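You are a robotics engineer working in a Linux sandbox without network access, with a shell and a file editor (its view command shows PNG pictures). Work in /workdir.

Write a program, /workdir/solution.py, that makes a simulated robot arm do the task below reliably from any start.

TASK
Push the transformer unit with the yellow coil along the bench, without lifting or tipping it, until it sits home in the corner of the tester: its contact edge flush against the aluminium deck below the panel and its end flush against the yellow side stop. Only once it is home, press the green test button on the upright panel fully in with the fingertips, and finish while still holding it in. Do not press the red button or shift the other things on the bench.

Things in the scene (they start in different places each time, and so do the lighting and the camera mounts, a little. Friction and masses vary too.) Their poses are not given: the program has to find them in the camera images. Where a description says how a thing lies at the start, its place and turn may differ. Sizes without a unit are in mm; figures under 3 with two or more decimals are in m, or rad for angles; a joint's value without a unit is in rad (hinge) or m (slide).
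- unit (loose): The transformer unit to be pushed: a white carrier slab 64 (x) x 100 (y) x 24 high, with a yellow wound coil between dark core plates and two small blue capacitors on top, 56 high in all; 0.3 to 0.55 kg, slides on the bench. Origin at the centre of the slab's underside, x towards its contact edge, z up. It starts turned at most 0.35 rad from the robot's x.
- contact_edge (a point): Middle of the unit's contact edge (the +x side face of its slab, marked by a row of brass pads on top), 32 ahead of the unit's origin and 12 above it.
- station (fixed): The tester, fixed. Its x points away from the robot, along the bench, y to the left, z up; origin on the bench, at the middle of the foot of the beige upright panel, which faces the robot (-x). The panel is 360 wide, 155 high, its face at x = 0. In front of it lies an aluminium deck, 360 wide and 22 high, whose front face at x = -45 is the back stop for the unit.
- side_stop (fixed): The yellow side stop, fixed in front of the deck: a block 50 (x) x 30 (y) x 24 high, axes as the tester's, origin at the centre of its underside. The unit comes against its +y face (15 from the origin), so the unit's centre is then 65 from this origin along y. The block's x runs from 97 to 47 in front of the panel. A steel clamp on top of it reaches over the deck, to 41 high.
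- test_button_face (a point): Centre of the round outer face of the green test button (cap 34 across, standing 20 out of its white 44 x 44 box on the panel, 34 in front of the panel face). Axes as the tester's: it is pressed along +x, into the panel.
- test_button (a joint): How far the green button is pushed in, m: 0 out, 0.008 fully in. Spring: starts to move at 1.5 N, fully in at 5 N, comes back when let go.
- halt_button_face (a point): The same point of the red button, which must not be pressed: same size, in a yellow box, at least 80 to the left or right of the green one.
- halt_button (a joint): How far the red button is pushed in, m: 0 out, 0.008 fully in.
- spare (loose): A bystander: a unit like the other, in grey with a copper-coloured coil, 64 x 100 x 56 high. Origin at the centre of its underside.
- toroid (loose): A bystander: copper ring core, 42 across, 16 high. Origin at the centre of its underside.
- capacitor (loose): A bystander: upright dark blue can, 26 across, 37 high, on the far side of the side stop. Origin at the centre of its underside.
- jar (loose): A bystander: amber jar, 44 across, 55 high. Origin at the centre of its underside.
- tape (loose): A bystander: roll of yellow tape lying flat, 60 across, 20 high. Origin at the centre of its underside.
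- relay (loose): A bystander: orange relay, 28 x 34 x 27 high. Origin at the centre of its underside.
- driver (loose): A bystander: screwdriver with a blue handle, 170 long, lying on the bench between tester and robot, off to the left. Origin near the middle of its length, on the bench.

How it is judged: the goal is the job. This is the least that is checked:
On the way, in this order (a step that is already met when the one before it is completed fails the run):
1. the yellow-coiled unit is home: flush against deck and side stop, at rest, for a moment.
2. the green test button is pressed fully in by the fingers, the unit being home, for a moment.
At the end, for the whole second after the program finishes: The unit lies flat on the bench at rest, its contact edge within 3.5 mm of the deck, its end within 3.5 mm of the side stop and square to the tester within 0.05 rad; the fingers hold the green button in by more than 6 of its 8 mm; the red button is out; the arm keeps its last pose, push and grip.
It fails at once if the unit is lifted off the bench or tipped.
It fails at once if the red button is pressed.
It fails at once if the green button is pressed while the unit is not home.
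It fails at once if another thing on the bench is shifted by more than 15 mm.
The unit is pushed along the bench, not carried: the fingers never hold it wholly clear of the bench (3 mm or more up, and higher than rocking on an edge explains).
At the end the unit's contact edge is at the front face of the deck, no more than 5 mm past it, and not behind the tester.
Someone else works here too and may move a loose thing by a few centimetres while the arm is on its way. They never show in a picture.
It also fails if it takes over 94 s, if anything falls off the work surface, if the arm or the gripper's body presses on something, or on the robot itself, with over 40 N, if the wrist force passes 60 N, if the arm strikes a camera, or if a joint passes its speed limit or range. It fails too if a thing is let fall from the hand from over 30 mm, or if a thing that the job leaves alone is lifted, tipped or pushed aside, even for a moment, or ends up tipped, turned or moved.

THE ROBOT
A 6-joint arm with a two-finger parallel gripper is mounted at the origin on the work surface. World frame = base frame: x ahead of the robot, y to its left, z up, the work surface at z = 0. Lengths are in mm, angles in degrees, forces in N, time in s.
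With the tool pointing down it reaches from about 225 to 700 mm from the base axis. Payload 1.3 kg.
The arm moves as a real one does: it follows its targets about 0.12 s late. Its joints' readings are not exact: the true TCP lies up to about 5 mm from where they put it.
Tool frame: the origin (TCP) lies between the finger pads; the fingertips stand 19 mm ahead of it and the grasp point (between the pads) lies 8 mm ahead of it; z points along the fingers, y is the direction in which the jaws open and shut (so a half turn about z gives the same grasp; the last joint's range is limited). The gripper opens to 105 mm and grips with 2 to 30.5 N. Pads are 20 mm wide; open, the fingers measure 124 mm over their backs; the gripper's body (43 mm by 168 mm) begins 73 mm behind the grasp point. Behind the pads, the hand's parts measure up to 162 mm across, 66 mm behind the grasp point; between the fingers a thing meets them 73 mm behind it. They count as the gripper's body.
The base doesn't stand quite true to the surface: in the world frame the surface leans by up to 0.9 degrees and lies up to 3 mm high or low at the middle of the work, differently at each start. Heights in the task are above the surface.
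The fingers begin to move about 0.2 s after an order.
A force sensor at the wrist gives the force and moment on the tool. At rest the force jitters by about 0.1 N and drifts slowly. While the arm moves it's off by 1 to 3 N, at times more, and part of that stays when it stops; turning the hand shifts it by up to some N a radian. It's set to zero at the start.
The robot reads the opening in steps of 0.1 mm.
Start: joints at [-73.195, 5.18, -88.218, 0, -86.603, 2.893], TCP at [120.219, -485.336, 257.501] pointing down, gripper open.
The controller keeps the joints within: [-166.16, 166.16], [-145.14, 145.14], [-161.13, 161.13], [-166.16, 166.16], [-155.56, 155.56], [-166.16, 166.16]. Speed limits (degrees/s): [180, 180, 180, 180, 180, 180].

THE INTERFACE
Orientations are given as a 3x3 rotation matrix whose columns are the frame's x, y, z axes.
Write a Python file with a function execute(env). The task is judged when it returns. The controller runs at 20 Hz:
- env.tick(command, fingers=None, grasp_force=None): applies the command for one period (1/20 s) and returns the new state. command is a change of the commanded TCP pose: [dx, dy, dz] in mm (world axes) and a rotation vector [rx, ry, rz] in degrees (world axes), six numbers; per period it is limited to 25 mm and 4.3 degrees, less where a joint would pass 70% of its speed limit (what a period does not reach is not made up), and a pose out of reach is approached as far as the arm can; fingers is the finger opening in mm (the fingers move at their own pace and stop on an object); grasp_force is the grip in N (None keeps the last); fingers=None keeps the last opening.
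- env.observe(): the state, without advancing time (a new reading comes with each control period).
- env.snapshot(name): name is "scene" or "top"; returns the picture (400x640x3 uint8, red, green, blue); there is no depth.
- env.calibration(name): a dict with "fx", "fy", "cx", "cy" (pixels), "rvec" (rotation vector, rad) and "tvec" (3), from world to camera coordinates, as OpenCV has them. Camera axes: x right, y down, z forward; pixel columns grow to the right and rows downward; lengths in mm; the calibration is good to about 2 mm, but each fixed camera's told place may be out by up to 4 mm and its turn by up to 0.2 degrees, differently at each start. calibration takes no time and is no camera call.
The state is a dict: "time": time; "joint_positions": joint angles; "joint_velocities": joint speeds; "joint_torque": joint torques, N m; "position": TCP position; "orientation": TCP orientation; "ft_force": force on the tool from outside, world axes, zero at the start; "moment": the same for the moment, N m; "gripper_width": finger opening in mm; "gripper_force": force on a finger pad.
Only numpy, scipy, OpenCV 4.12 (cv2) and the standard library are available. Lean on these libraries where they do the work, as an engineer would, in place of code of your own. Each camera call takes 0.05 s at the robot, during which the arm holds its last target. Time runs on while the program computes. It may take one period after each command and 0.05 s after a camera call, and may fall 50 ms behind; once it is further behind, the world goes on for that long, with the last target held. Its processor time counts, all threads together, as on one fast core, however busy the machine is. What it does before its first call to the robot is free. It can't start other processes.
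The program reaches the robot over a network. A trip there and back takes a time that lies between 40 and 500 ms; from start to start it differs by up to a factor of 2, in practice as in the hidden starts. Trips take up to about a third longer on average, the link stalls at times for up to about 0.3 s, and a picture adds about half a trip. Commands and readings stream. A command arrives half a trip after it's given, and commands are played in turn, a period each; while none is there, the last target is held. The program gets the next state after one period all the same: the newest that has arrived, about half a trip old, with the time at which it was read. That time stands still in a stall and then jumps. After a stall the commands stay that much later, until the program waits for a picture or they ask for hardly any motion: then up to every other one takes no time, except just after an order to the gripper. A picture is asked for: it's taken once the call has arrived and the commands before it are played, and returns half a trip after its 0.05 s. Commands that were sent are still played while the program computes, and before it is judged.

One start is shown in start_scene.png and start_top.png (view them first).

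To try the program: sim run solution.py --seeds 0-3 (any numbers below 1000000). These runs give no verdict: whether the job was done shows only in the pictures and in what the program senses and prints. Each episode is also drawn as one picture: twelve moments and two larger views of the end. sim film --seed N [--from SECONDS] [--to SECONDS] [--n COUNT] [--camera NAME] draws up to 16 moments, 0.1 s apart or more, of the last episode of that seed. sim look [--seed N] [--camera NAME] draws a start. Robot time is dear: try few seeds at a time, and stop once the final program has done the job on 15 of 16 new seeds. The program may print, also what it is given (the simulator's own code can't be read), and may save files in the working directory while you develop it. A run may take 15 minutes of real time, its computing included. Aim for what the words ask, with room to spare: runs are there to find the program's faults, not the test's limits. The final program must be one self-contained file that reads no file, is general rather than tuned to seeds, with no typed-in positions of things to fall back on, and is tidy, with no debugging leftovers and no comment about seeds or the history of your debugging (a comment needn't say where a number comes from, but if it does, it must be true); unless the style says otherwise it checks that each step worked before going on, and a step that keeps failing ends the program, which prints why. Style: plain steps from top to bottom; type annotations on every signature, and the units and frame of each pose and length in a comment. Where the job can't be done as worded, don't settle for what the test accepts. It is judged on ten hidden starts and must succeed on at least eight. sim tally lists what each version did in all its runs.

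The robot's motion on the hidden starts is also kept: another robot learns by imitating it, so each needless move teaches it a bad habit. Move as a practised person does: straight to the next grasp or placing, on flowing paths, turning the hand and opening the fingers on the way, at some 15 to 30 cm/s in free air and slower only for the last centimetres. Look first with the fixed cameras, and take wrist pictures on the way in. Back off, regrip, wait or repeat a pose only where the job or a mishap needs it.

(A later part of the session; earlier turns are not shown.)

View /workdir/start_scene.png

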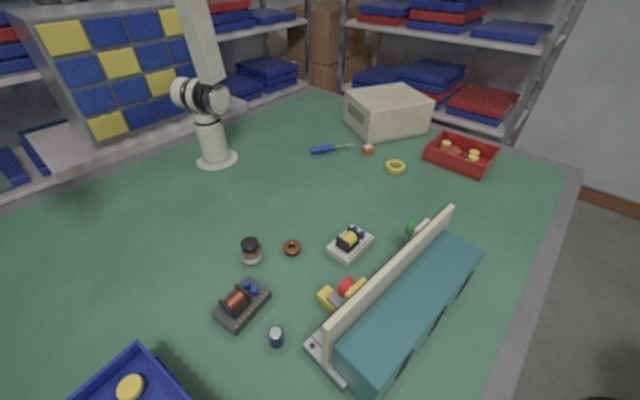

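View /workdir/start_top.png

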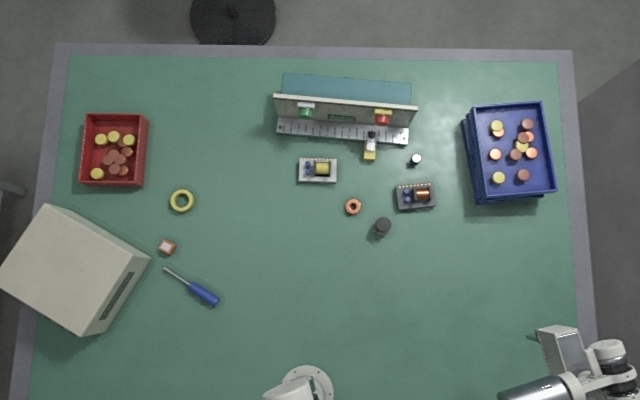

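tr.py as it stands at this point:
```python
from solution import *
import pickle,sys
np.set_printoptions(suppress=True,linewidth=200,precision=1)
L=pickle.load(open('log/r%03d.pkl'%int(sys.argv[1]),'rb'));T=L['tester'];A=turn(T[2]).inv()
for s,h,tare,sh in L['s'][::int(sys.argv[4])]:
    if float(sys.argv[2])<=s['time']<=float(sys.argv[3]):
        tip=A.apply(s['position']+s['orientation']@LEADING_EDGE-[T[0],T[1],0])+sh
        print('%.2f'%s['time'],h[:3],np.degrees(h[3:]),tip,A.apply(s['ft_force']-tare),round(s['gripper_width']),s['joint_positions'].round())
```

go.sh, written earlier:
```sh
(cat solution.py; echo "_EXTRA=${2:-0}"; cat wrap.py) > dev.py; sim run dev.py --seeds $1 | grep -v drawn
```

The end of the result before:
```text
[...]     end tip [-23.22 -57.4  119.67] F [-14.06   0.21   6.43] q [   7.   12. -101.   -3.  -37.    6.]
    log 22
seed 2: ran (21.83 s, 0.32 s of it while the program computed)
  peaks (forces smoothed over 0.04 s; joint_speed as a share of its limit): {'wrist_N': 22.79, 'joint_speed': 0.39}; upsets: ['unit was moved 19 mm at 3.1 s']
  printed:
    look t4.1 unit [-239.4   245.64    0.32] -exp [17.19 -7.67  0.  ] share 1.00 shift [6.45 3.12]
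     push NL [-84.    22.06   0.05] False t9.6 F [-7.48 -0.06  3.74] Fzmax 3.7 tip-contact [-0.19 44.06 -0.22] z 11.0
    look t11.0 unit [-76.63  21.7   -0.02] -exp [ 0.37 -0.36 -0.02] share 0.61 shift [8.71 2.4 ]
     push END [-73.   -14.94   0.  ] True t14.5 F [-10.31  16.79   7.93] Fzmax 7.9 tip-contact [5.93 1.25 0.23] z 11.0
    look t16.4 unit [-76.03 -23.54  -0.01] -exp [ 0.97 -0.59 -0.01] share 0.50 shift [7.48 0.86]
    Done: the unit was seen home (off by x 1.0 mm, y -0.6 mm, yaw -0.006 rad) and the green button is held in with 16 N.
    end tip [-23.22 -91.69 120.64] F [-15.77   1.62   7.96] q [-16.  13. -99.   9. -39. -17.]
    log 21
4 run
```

```bash
cd /workdir; python3 tr.py 22 13.2 17.6 3 | cut -c1-100; python3 tr.py 20 7.6 11.2 3 | cut -c1-100
```

```text
13.27 [-100.8  -33.2   11. ] [-32.2  20. ] [-110.5  -30.7   12.2] [-0.2  0.1  0.4] 73 [  17.   17. -
13.41 [-96.7 -34.5  11. ] [-32.1  20. ] [-103.1  -33.    12.2] [-0.1  0.5 -0.5] 73 [  16.   18. -107
13.57 [-96.  -34.7  11. ] [-32.1  20. ] [-97.7 -34.7  12.3] [-0.8 -0.3 -0.2] 73 [  16.   19. -106.  
13.72 [-94.9 -34.7  11. ] [-32.1  20. ] [-96.  -35.2  12.3] [-0.3  0.1 -0.3] 73 [  16.   19. -106.  
13.87 [-93.7 -34.7  11. ] [-32.1  20. ] [-95.3 -35.3  12.3] [-0.5 -0.  -0.6] 73 [  16.   19. -106.  
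14.01 [-92.6 -34.7  11. ] [-32.1  20. ] [-94.1 -35.4  12.3] [-0.9  0.2 -0.7] 73 [  16.   19. -106.  
14.17 [-91.5 -34.7  11. ] [-32.1  20. ] [-92.9 -35.4  12.3] [-0.4 -0.1 -0.8] 73 [  16.   19. -105.  
14.31 [-90.4 -34.7  11. ] [-32.1  20. ] [-91.9 -35.4  12.3] [-0.6  0.2 -0.4] 73 [  16.   20. -105.  
14.47 [-89.3 -34.7  11. ] [-32.1  20. ] [-90.7 -35.3  12.3] [-0.6  0.1 -0.6] 73 [  16.   20. -105.  
14.61 [-88.2 -34.7  11. ] [-32.1  20. ] [-89.8 -35.3  12.3] [-0.1 -0.2 -0.5] 73 [  16.   20. -105.  
14.77 [-87.  -34.7  11. ] [-32.1  20. ] [-88.7 -35.3  12.2] [-0.9  0.3 -0.2] 73 [  16.   20. -105.  
14.90 [-86.  -34.7  11. ] [-32.1  20. ] [-87.8 -35.2  12.2] [-1.2  0.5 -0.4] 73 [  16.   20. -104.  
15.07 [-85.  -34.7  11. ] [-32.1  20. ] [-86.9 -35.2  12. ] [-3.2  1.1  1.4] 73 [  16.   20. -104.  
15.21 [-84.5 -35.6  11. ] [-32.1  20. ] [-86.7 -35.3  11.9] [-7.2  1.7  4. ] 73 [  16.   20. -104.  
15.37 [-84.5 -38.4  11. ] [-32.1  20. ] [-86.5 -35.3  11.8] [-9.9  2.8  6.2] 73 [  16.   21. -104.  
15.52 [-84.9 -40.8  11. ] [-32.1  20. ] [-86.5 -36.7  11.7] [-10.8   4.1   7.5] 73 [  16.   21. -104
15.66 [-85.2 -43.2  11. ] [-32.1  20. ] [-86.4 -39.1  11.6] [-11.8   4.5   8.1] 73 [  15.   21. -104
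15.81 [-85.6 -45.6  11. ] [-32.1  20. ] [-86.3 -41.2  11.5] [-13.2   5.3   9.9] 73 [  15.   21. -104
15.97 [-85.9 -47.8  11. ] [-32.1  20. ] [-86.3 -43.3  11.4] [-15.    5.9  12. ] 73 [  15.   21. -104
16.10 [-86.3 -50.1  11. ] [-32.1  20. ] [-86.3 -45.3  11.5] [-14.2   5.7  11.1] 73 [  15.   20. -104
16.25 [-86.7 -52.3  11. ] [-32.1  20. ] [-86.4 -47.5  11.4] [-12.6   6.2   9.6] 73 [  14.   20. -104
16.40 [-87.  -54.3  11. ] [-32.1  20. ] [-86.5 -48.8  10.7] [-9.   6.8  5.6] 73 [  14.   20. -104.  
16.57 [-87.2 -56.2  11. ] [-32.1  20. ] [-86.6 -49.6  10.5] [-9.  10.7  5. ] 73 [  14.   20. -104.  
16.70 [-87.3 -57.6  11. ] [-32.1  20. ] [-86.6 -49.8  10.5] [-8.9 13.8  4.7] 73 [  14.   20. -104.  
16.87 [-87.4 -58.6  11. ] [-32.1  20. ] [-86.6 -50.   10.5] [-9.2 16.3  4.2] 73 [  14.   20. -104.  
17.01 [-87.5 -58.5  11.6] [-32.1  20. ] [-86.6 -50.   10.5] [-9.  17.9  4.1] 73 [  14.   20. -105.  
17.16 [-87.4 -54.8  11.9] [-32.1  20. ] [-86.7 -50.1  10.5] [-7.6 18.1  2.6] 73 [  14.   20. -105.  
17.32 [-87.3 -48.9  11.9] [-32.1  20. ] [-86.7 -50.1  10.6] [-6.2 15.5  1.1] 73 [  14.   20. -105.  
17.46 [-89.1 -43.4  11.9] [-32.1  20. ] [-87.  -49.8  10.8] [-1.2  5.5 -3. ] 73 [  14.   20. -105.  
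7.62 [-97.6  -4.7  11. ] [-32.2  20. ] [-104.    19.    12.3] [ 0.3 -0.  -1.2] 73 [  16.   11. -116.
7.78 [-96.4  -9.3  11. ] [-32.1  20. ] [-101.     6.8   12.1] [-0.1  0.2 -1.7] 73 [  14.   11. -116.
7.92 [-96.  -10.7  11. ] [-32.1  20. ] [-99.2  -1.5  12. ] [-0.1  0.9 -0.9] 73 [  13.   11. -116.  -
8.07 [-95.2 -10.7  11. ] [-32.1  20. ] [-98.2  -6.9  11.9] [-0.1  0.2 -1.2] 73 [  12.   11. -116.  -
8.21 [-94.  -10.7  11. ] [-32.1  20. ] [-97.2 -10.6  12.1] [ 0.2  0.4 -0.8] 73 [  12.   11. -116.  -
8.38 [-92.8 -10.7  11. ] [-32.1  20. ] [-95.8 -11.5  13.2] [-0.2 -0.1 -0.3] 73 [  12.   11. -115.  -
8.52 [-91.7 -10.7  11. ] [-32.1  20. ] [-94.  -11.3  13.6] [-1.  -0.  -0.7] 73 [  11.   11. -115.  -
8.68 [-90.6 -10.7  11. ] [-32.1  20. ] [-92.5 -11.2  13.3] [-1.1 -0.1  0.5] 73 [  11.   12. -115.  -
8.82 [-89.6 -10.7  11. ] [-32.1  20. ] [-91.4 -11.   12.9] [-1.9  0.5  1.4] 73 [  11.   12. -115.  -
8.97 [-88.7 -10.7  11. ] [-32.1  20. ] [-90.5 -11.   12.6] [-2.   0.5  1.9] 73 [  11.   12. -114.  -
9.12 [-87.8 -10.7  11. ] [-32.1  20. ] [-89.8 -11.1  12.4] [-3.2  0.8  2.8] 73 [  11.   12. -114.  -
9.28 [-87.3 -10.7  11. ] [-32.1  20. ] [-89.6 -11.1  12.2] [-6.9  1.7  6. ] 73 [  11.   12. -114.  -
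9.42 [-87.2 -13.4  11. ] [-32.1  20. ] [-89.4 -11.2  12. ] [-9.7  2.5  8.3] 73 [  11.   12. -114.  -
9.57 [-87.6 -16.1  11. ] [-32.1  20. ] [-89.3 -11.2  12. ] [-12.1   2.8  10.3] 73 [  11.   12. -114.
9.72 [-87.9 -18.5  11. ] [-32.1  20. ] [-89.3 -12.2  11.9] [-12.3   5.2  10.7] 73 [  11.   12. -114.
9.87 [-88.3 -20.8  11. ] [-32.1  20. ] [-89.2 -14.7  11.7] [-13.3   4.8  11.2] 73 [  11.   12. -114.
10.01 [-88.6 -23.1  11. ] [-32.1  20. ] [-89.2 -16.9  11.6] [-15.6   6.   13.2] 73 [  11.   12. -114
10.18 [-89.  -25.2  11. ] [-32.1  20. ] [-89.1 -19.2  11.4] [-16.4   6.4  15.2] 73 [  10.   12. -114
10.32 [-89.4 -27.3  11. ] [-32.1  20. ] [-89.2 -21.4  11.4] [-15.6   5.7  13.7] 73 [  10.   12. -114
10.47 [-89.7 -29.6  11. ] [-32.1  20. ] [-89.3 -23.4  11.1] [-11.8   6.8   9.3] 73 [  10.   12. -114
10.62 [-90.  -31.7  11. ] [-32.1  20. ] [-89.4 -24.7  10.2] [-9.6  8.9  6.5] 73 [  10.   12. -114.  
10.77 [-90.2 -33.4  11. ] [-32.1  20. ] [-89.4 -25.   10.2] [-9.4 12.6  5.7] 73 [  10.   12. -114.  
10.93 [-90.4 -34.5  11. ] [-32.1  20. ] [-89.5 -25.3  10.2] [-9.  16.3  5. ] 73 [   9.   12. -114.  
11.07 [-90.4 -34.4  11.6] [-32.1  20. ] [-89.5 -25.5  10.2] [-9.1 19.9  4.8] 73 [   9.   12. -115.
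```

```bash
cd /workdir; sim run solution.py --seeds 200-207 | grep -v drawn
```

```text
seed 200: ran (16.42 s, 0.21 s of it while the program computed)
  peaks (forces smoothed over 0.04 s; joint_speed as a share of its limit): {'wrist_N': 21.08, 'joint_speed': 0.49}
  printed:
    Done: the unit was seen home (off by x 0.6 mm, y 0.5 mm, yaw -0.013 rad) and the green button is held in with 14 N.
seed 201: ran (18.65 s, 0.23 s of it while the program computed)
  peaks (forces smoothed over 0.04 s; joint_speed as a share of its limit): {'wrist_N': 34.13, 'joint_speed': 0.58}
  printed:
    Done: the unit was seen home (off by x 1.1 mm, y 0.3 mm, yaw -0.011 rad) and the green button is held in with 15 N.
seed 202: ran (18.22 s, 0.23 s of it while the program computed)
  peaks (forces smoothed over 0.04 s; joint_speed as a share of its limit): {'wrist_N': 24.35, 'joint_speed': 0.52}
  printed:
    Done: the unit was seen home (off by x 0.4 mm, y 0.0 mm, yaw 0.001 rad) and the green button is held in with 16 N.
seed 203: ran (23.02 s, 0.47 s of it while the program computed)
  peaks (forces smoothed over 0.04 s; joint_speed as a share of its limit): {'wrist_N': 22.73, 'joint_speed': 0.56}; upsets: ['unit was moved 23 mm at 2.9 s']
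  printed:
    Done: the unit was seen home (off by x 0.3 mm, y 1.0 mm, yaw 0.023 rad) and the green button is held in with 15 N.
seed 204: ran (17.12 s, 0.28 s of it while the program computed)
  peaks (forces smoothed over 0.04 s; joint_speed as a share of its limit): {'wrist_N': 20.11, 'joint_speed': 0.54}
  printed:
    Done: the unit was seen home (off by x 1.2 mm, y 1.7 mm, yaw -0.001 rad) and the green button is held in with 16 N.
seed 205: ran (6.17 s, 0.16 s of it while the program computed)
  peaks (forces smoothed over 0.04 s; joint_speed as a share of its limit): {'wrist_N': 1.5, 'joint_speed': 0.31}; upsets: ['unit was moved 21 mm at 3.7 s']
  printed:
    Stopped: a loose thing lies where the unit has to go, and it must not be shifted.
seed 206: ran (19.05 s, 0.19 s of it while the program computed)
  peaks (forces smoothed over 0.04 s; joint_speed as a share of its limit): {'wrist_N': 21.95, 'joint_speed': 0.28}; upsets: ['unit was moved 22 mm at 3.5 s']
  printed:
    Done: the unit was seen home (off by x 0.6 mm, y 1.0 mm, yaw -0.003 rad) and the green button is held in with 17 N.
seed 207: ran (17.27 s, 0.22 s of it while the program computed)
  peaks (forces smoothed over 0.04 s; joint_speed as a share of its limit): {'wrist_N': 22.68, 'joint_speed': 0.56}; upsets: ['unit was moved 16 mm at 2.1 s']
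  printed:
    Done: the unit was seen home (off by x 0.8 mm, y 1.3 mm, yaw 0.003 rad) and the green button is held in with 15 N.
8 run
```

```bash
cd /workdir; ls pics | tail -12; sim run solution.py --seeds 208-215 | grep -v drawn; ls pics | grep _205
```

```text
film_73_103.png
film_73_2.png
film_81_200.png
film_81_201.png
film_81_202.png
film_81_203.png
film_81_204.png
film_81_205.png
film_81_206.png
film_81_207.png
look_1.png
look_3.png
seed 208: ran (19.64 s, 0.23 s of it while the program computed)
  peaks (forces smoothed over 0.04 s; joint_speed as a share of its limit): {'wrist_N': 30.97, 'joint_speed': 0.55}
  printed:
    Done: the unit was seen home (off by x 0.8 mm, y 1.2 mm, yaw 0.015 rad) and the green button is held in with 16 N.
seed 209: ran (16.97 s, 0.24 s of it while the program computed)
  peaks (forces smoothed over 0.04 s; joint_speed as a share of its limit): {'wrist_N': 26.89, 'joint_speed': 0.57}
  printed:
    Done: the unit was seen home (off by x 0.4 mm, y 0.4 mm, yaw -0.002 rad) and the green button is held in with 21 N.
seed 210: ran (17.0 s, 0.23 s of it while the program computed)
  peaks (forces smoothed over 0.04 s; joint_speed as a share of its limit): {'wrist_N': 26.28, 'joint_speed': 0.55}; upsets: ['unit was moved 23 mm at 3.0 s']
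  printed:
    Done: the unit was seen home (off by x 0.5 mm, y 1.1 mm, yaw -0.020 rad) and the green button is held in with 14 N.
seed 211: ran (17.73 s, 0.24 s of it while the program computed)
  peaks (forces smoothed over 0.04 s; joint_speed as a share of its limit): {'wrist_N': 22.3, 'joint_speed': 0.32}; upsets: ['unit was moved 22 mm at 3.3 s']
  printed:
    Done: the unit was seen home (off by x -0.3 mm, y 1.1 mm, yaw 0.019 rad) and the green button is held in with 14 N.
seed 212: ran (25.13 s, 0.43 s of it while the program computed)
  peaks (forces smoothed over 0.04 s; joint_speed as a share of its limit): {'wrist_N': 29.34, 'joint_speed': 0.39}
  printed:
    Done: the unit was seen home (off by x 0.1 mm, y 0.7 mm, yaw -0.016 rad) and the green button is held in with 15 N.
seed 213: ran (17.26 s, 0.17 s of it while the program computed)
  peaks (forces smoothed over 0.04 s; joint_speed as a share of its limit): {'wrist_N': 26.64, 'joint_speed': 0.58}
  printed:
    Done: the unit was seen home (off by x 1.1 mm, y 0.2 mm, yaw -0.012 rad) and the green button is held in with 17 N.
seed 214: ran (16.78 s, 0.22 s of it while the program computed)
  peaks (forces smoothed over 0.04 s; joint_speed as a share of its limit): {'wrist_N': 21.03, 'joint_speed': 0.34}; upsets: ['unit was moved 24 mm at 2.9 s']
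  printed:
    Done: the unit was seen home (off by x 1.7 mm, y 1.7 mm, yaw 0.019 rad) and the green button is held in with 13 N.
seed 215: ran (18.62 s, 0.16 s of it while the program computed)
  peaks (forces smoothed over 0.04 s; joint_speed as a share of its limit): {'wrist_N': 29.17, 'joint_speed': 0.32}; upsets: ['unit was moved 25 mm at 2.9 s']
  printed:
    Done: the unit was seen home (off by x 2.0 mm, y -0.3 mm, yaw -0.011 rad) and the green button is held in with 21 N.
8 run
film_81_205.png
```

```bash
cd /workdir; python3 - <<'E'
import cv2,glob,numpy as np
F=sorted(glob.glob('pics/film_*_2[01][0-9].png'),key=lambda f:f[-7:]);T=[];S=[]
for f in F:
    im=cv2.imread(f);t=cv2.resize(im[725:965,190:450],None,fx=1.85,fy=1.85,interpolation=2);cv2.putText(t,f[-7:-4],(5,20),0,.7,(0,0,255),2);T.append(t)
    a,b=im[70:225,50:270],im[520:675,950:1170];s=cv2.resize(np.vstack([a,cv2.absdiff(a,b)*2]),None,fx=2,fy=2,interpolation=2);cv2.putText(s,f[-7:-4],(5,20),0,.7,(0,0,255),2)
    S.append(s)
cv2.imwrite('a.png',np.vstack([np.hstack(T[i:i+4]) for i in range(0,16,4)]));cv2.imwrite('b.png',np.vstack([np.hstack(S[i:i+4]) for i in range(0,16,4)]))
E
sim tally | tail -30
```

View /workdir/a.png

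View /workdir/b.png

```text
version 1, grab.py: 12 runs, on seeds 0-11; peak wrist force 0 N, highest fall 0 mm, largest shift of a thing to be left alone 0 mm
version 2, ex.py: 1 runs, on seeds 8; peak wrist force 19 N, highest fall 0 mm, largest shift of a thing to be left alone 0 mm
version 3, grab.py: 30 runs, on seeds 12-41; peak wrist force 0 N, highest fall 0 mm, largest shift of a thing to be left alone 0 mm
version 4, dev.py: 3 runs, on seeds 0-2; peak wrist force 37 N, highest fall 5 mm, largest shift of a thing to be left alone 0 mm
version 5, dev.py: 4 runs, on seeds 0-3; peak wrist force 25 N, highest fall 0 mm, largest shift of a thing to be left alone 0 mm
version 6, dev.py: 4 runs, on seeds 6,12,14,27; peak wrist force 24 N, highest fall 0 mm, largest shift of a thing to be left alone 0 mm
version 7, dev.py: 4 runs, on seeds 13,23,27,30; peak wrist force 31 N, highest fall 0 mm, largest shift of a thing to be left alone 0 mm
version 8, solution.py: 8 runs, on seeds 100-107; peak wrist force 34 N, highest fall 0 mm, largest shift of a thing to be left alone 0 mm
version 9, dev.py: 3 runs, on seeds 100,102-103; peak wrist force 33 N, highest fall 0 mm, largest shift of a thing to be left alone 0 mm
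version 10, dev.py: 4 runs, on seeds 2,100,102-103; peak wrist force 26 N, highest fall 0 mm, largest shift of a thing to be left alone 0 mm
version 11, solution.py as it stands: 16 runs, on seeds 200-215; peak wrist force 34 N, highest fall 0 mm, largest shift of a thing to be left alone 0 mm
```

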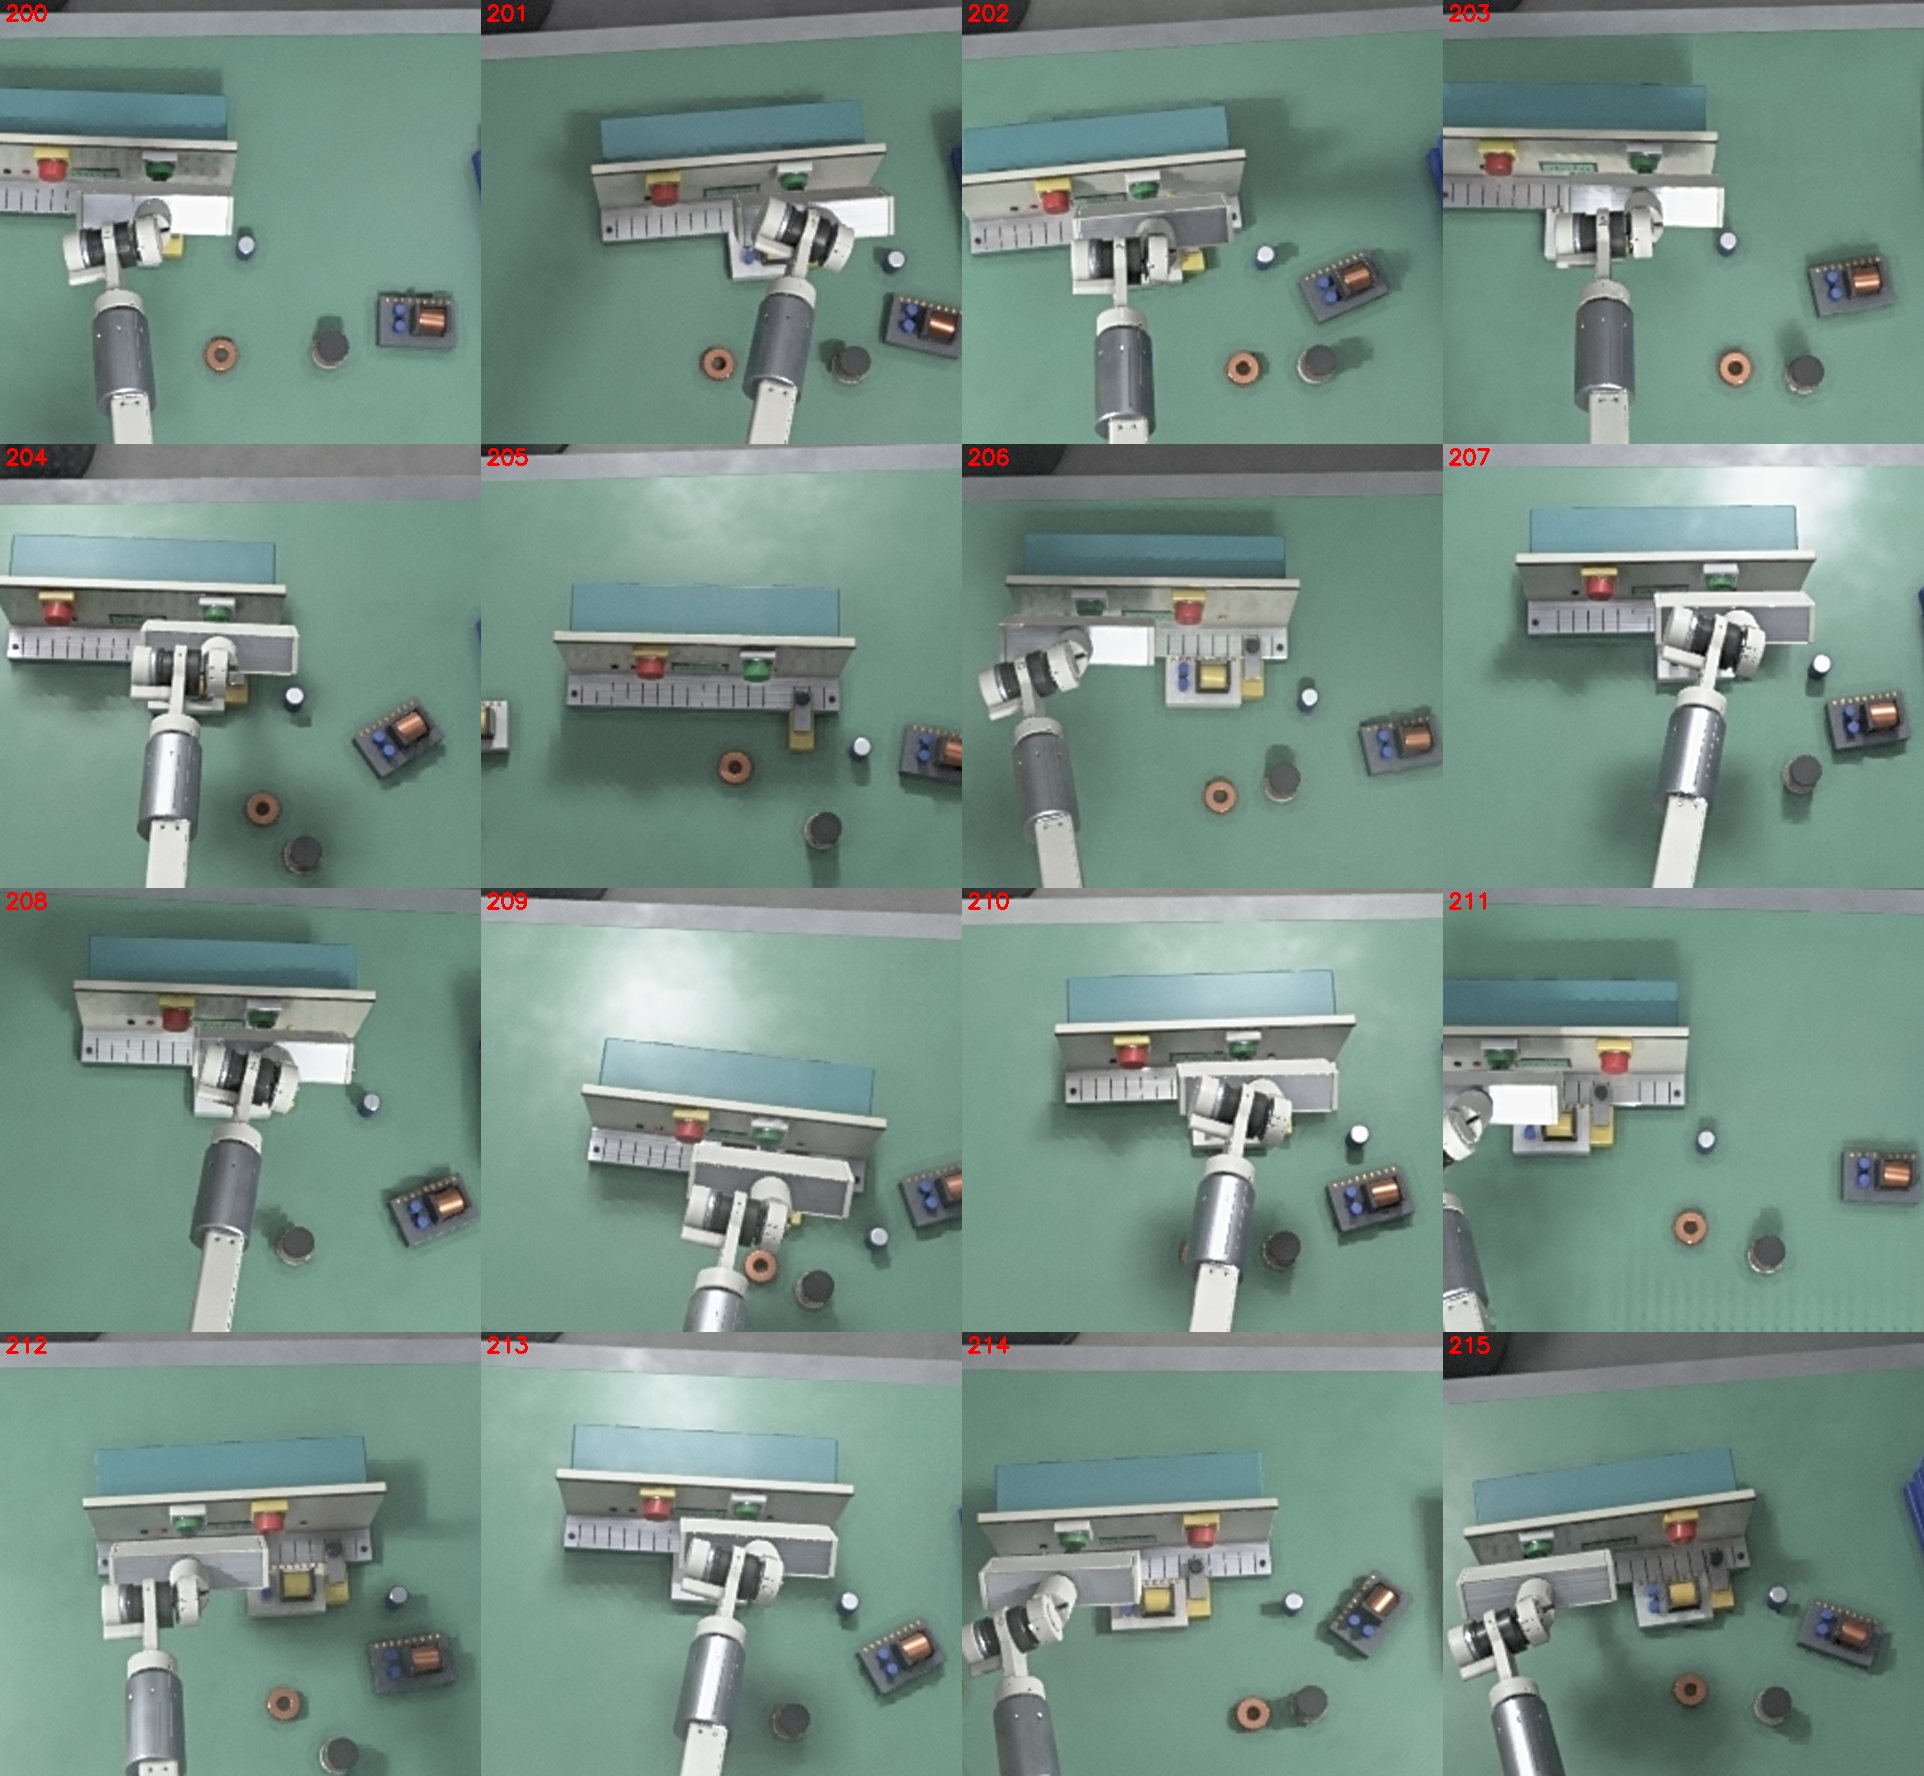

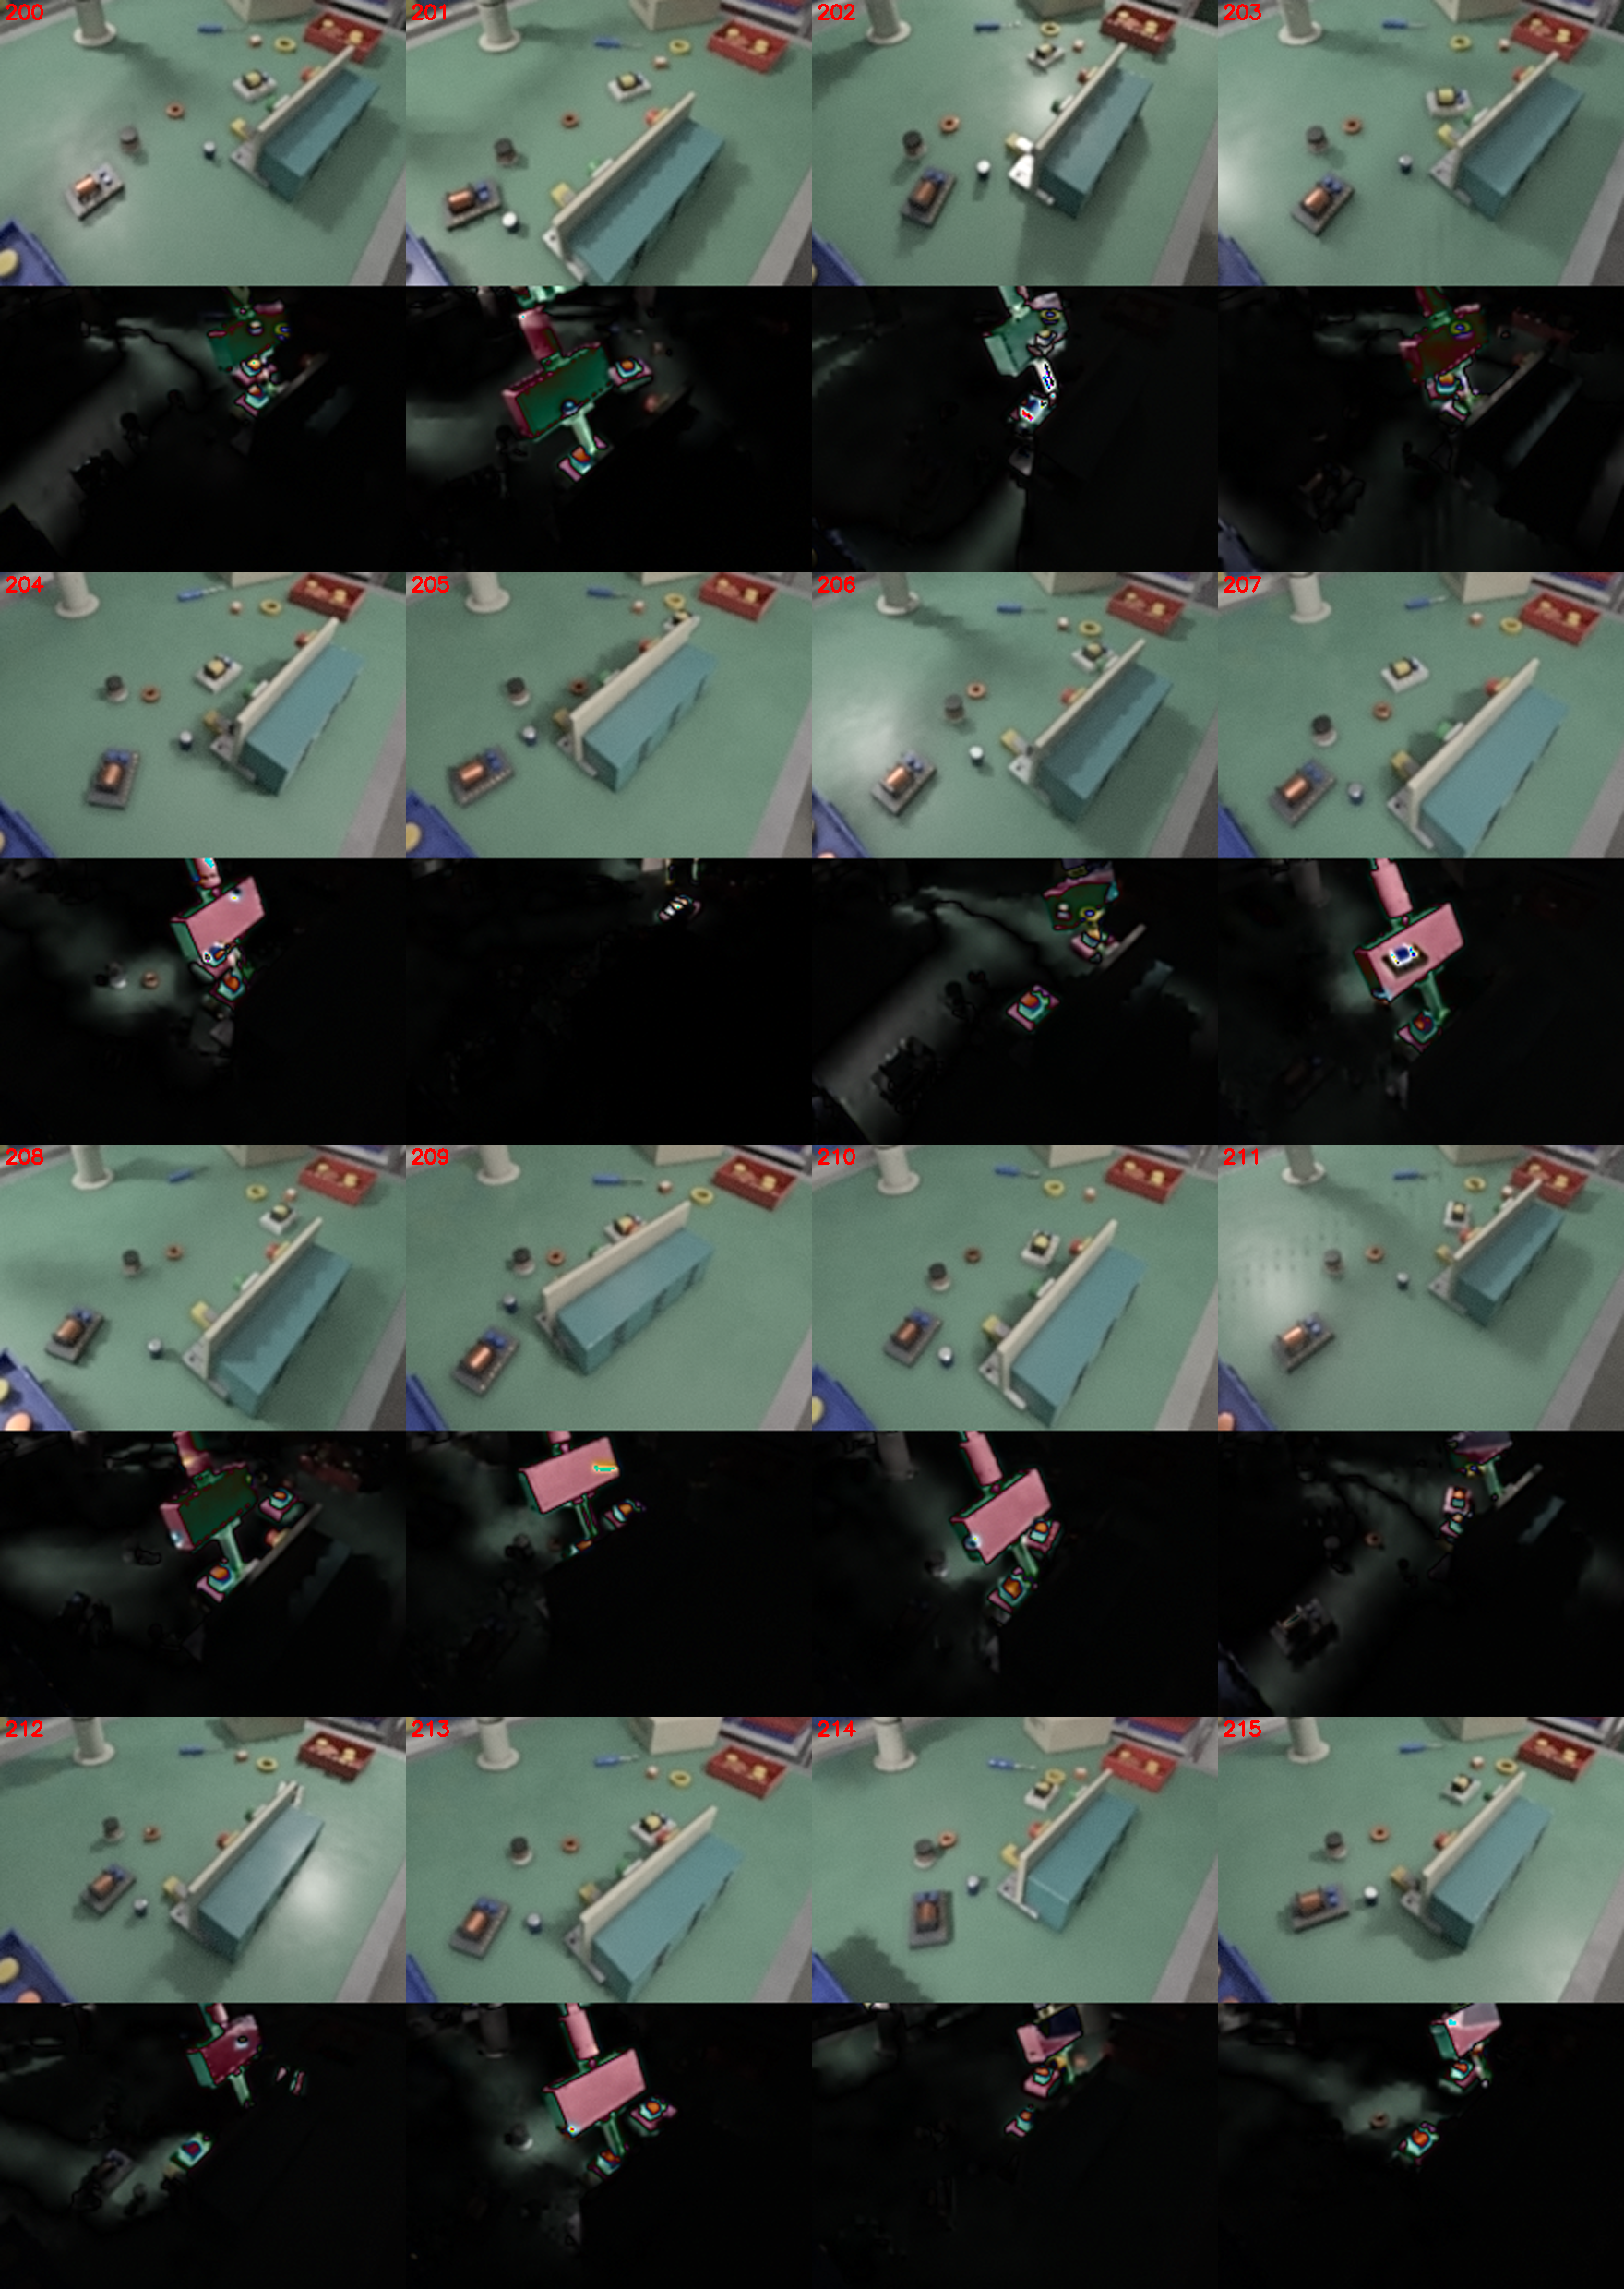

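```bash
cd /workdir; rm -rf t[0-9]*.py v.py v[0-9].py vis.py l.py s.py tr.py ex.py dev.py wrap.py grab.py go.sh a.png b.png data log __pycache__; ls; sim tally | tail -1; grep -n -i -E "seed|debug|open\(" solution.py; wc -l solution.py
```

```text
pics
solution.py
start_scene.png
start_top.png
version 11, solution.py as it stands: 16 runs, on seeds 200-215; peak wrist force 34 N, highest fall 0 mm, largest shift of a thing to be left alone 0 mm
744 solution.py
```

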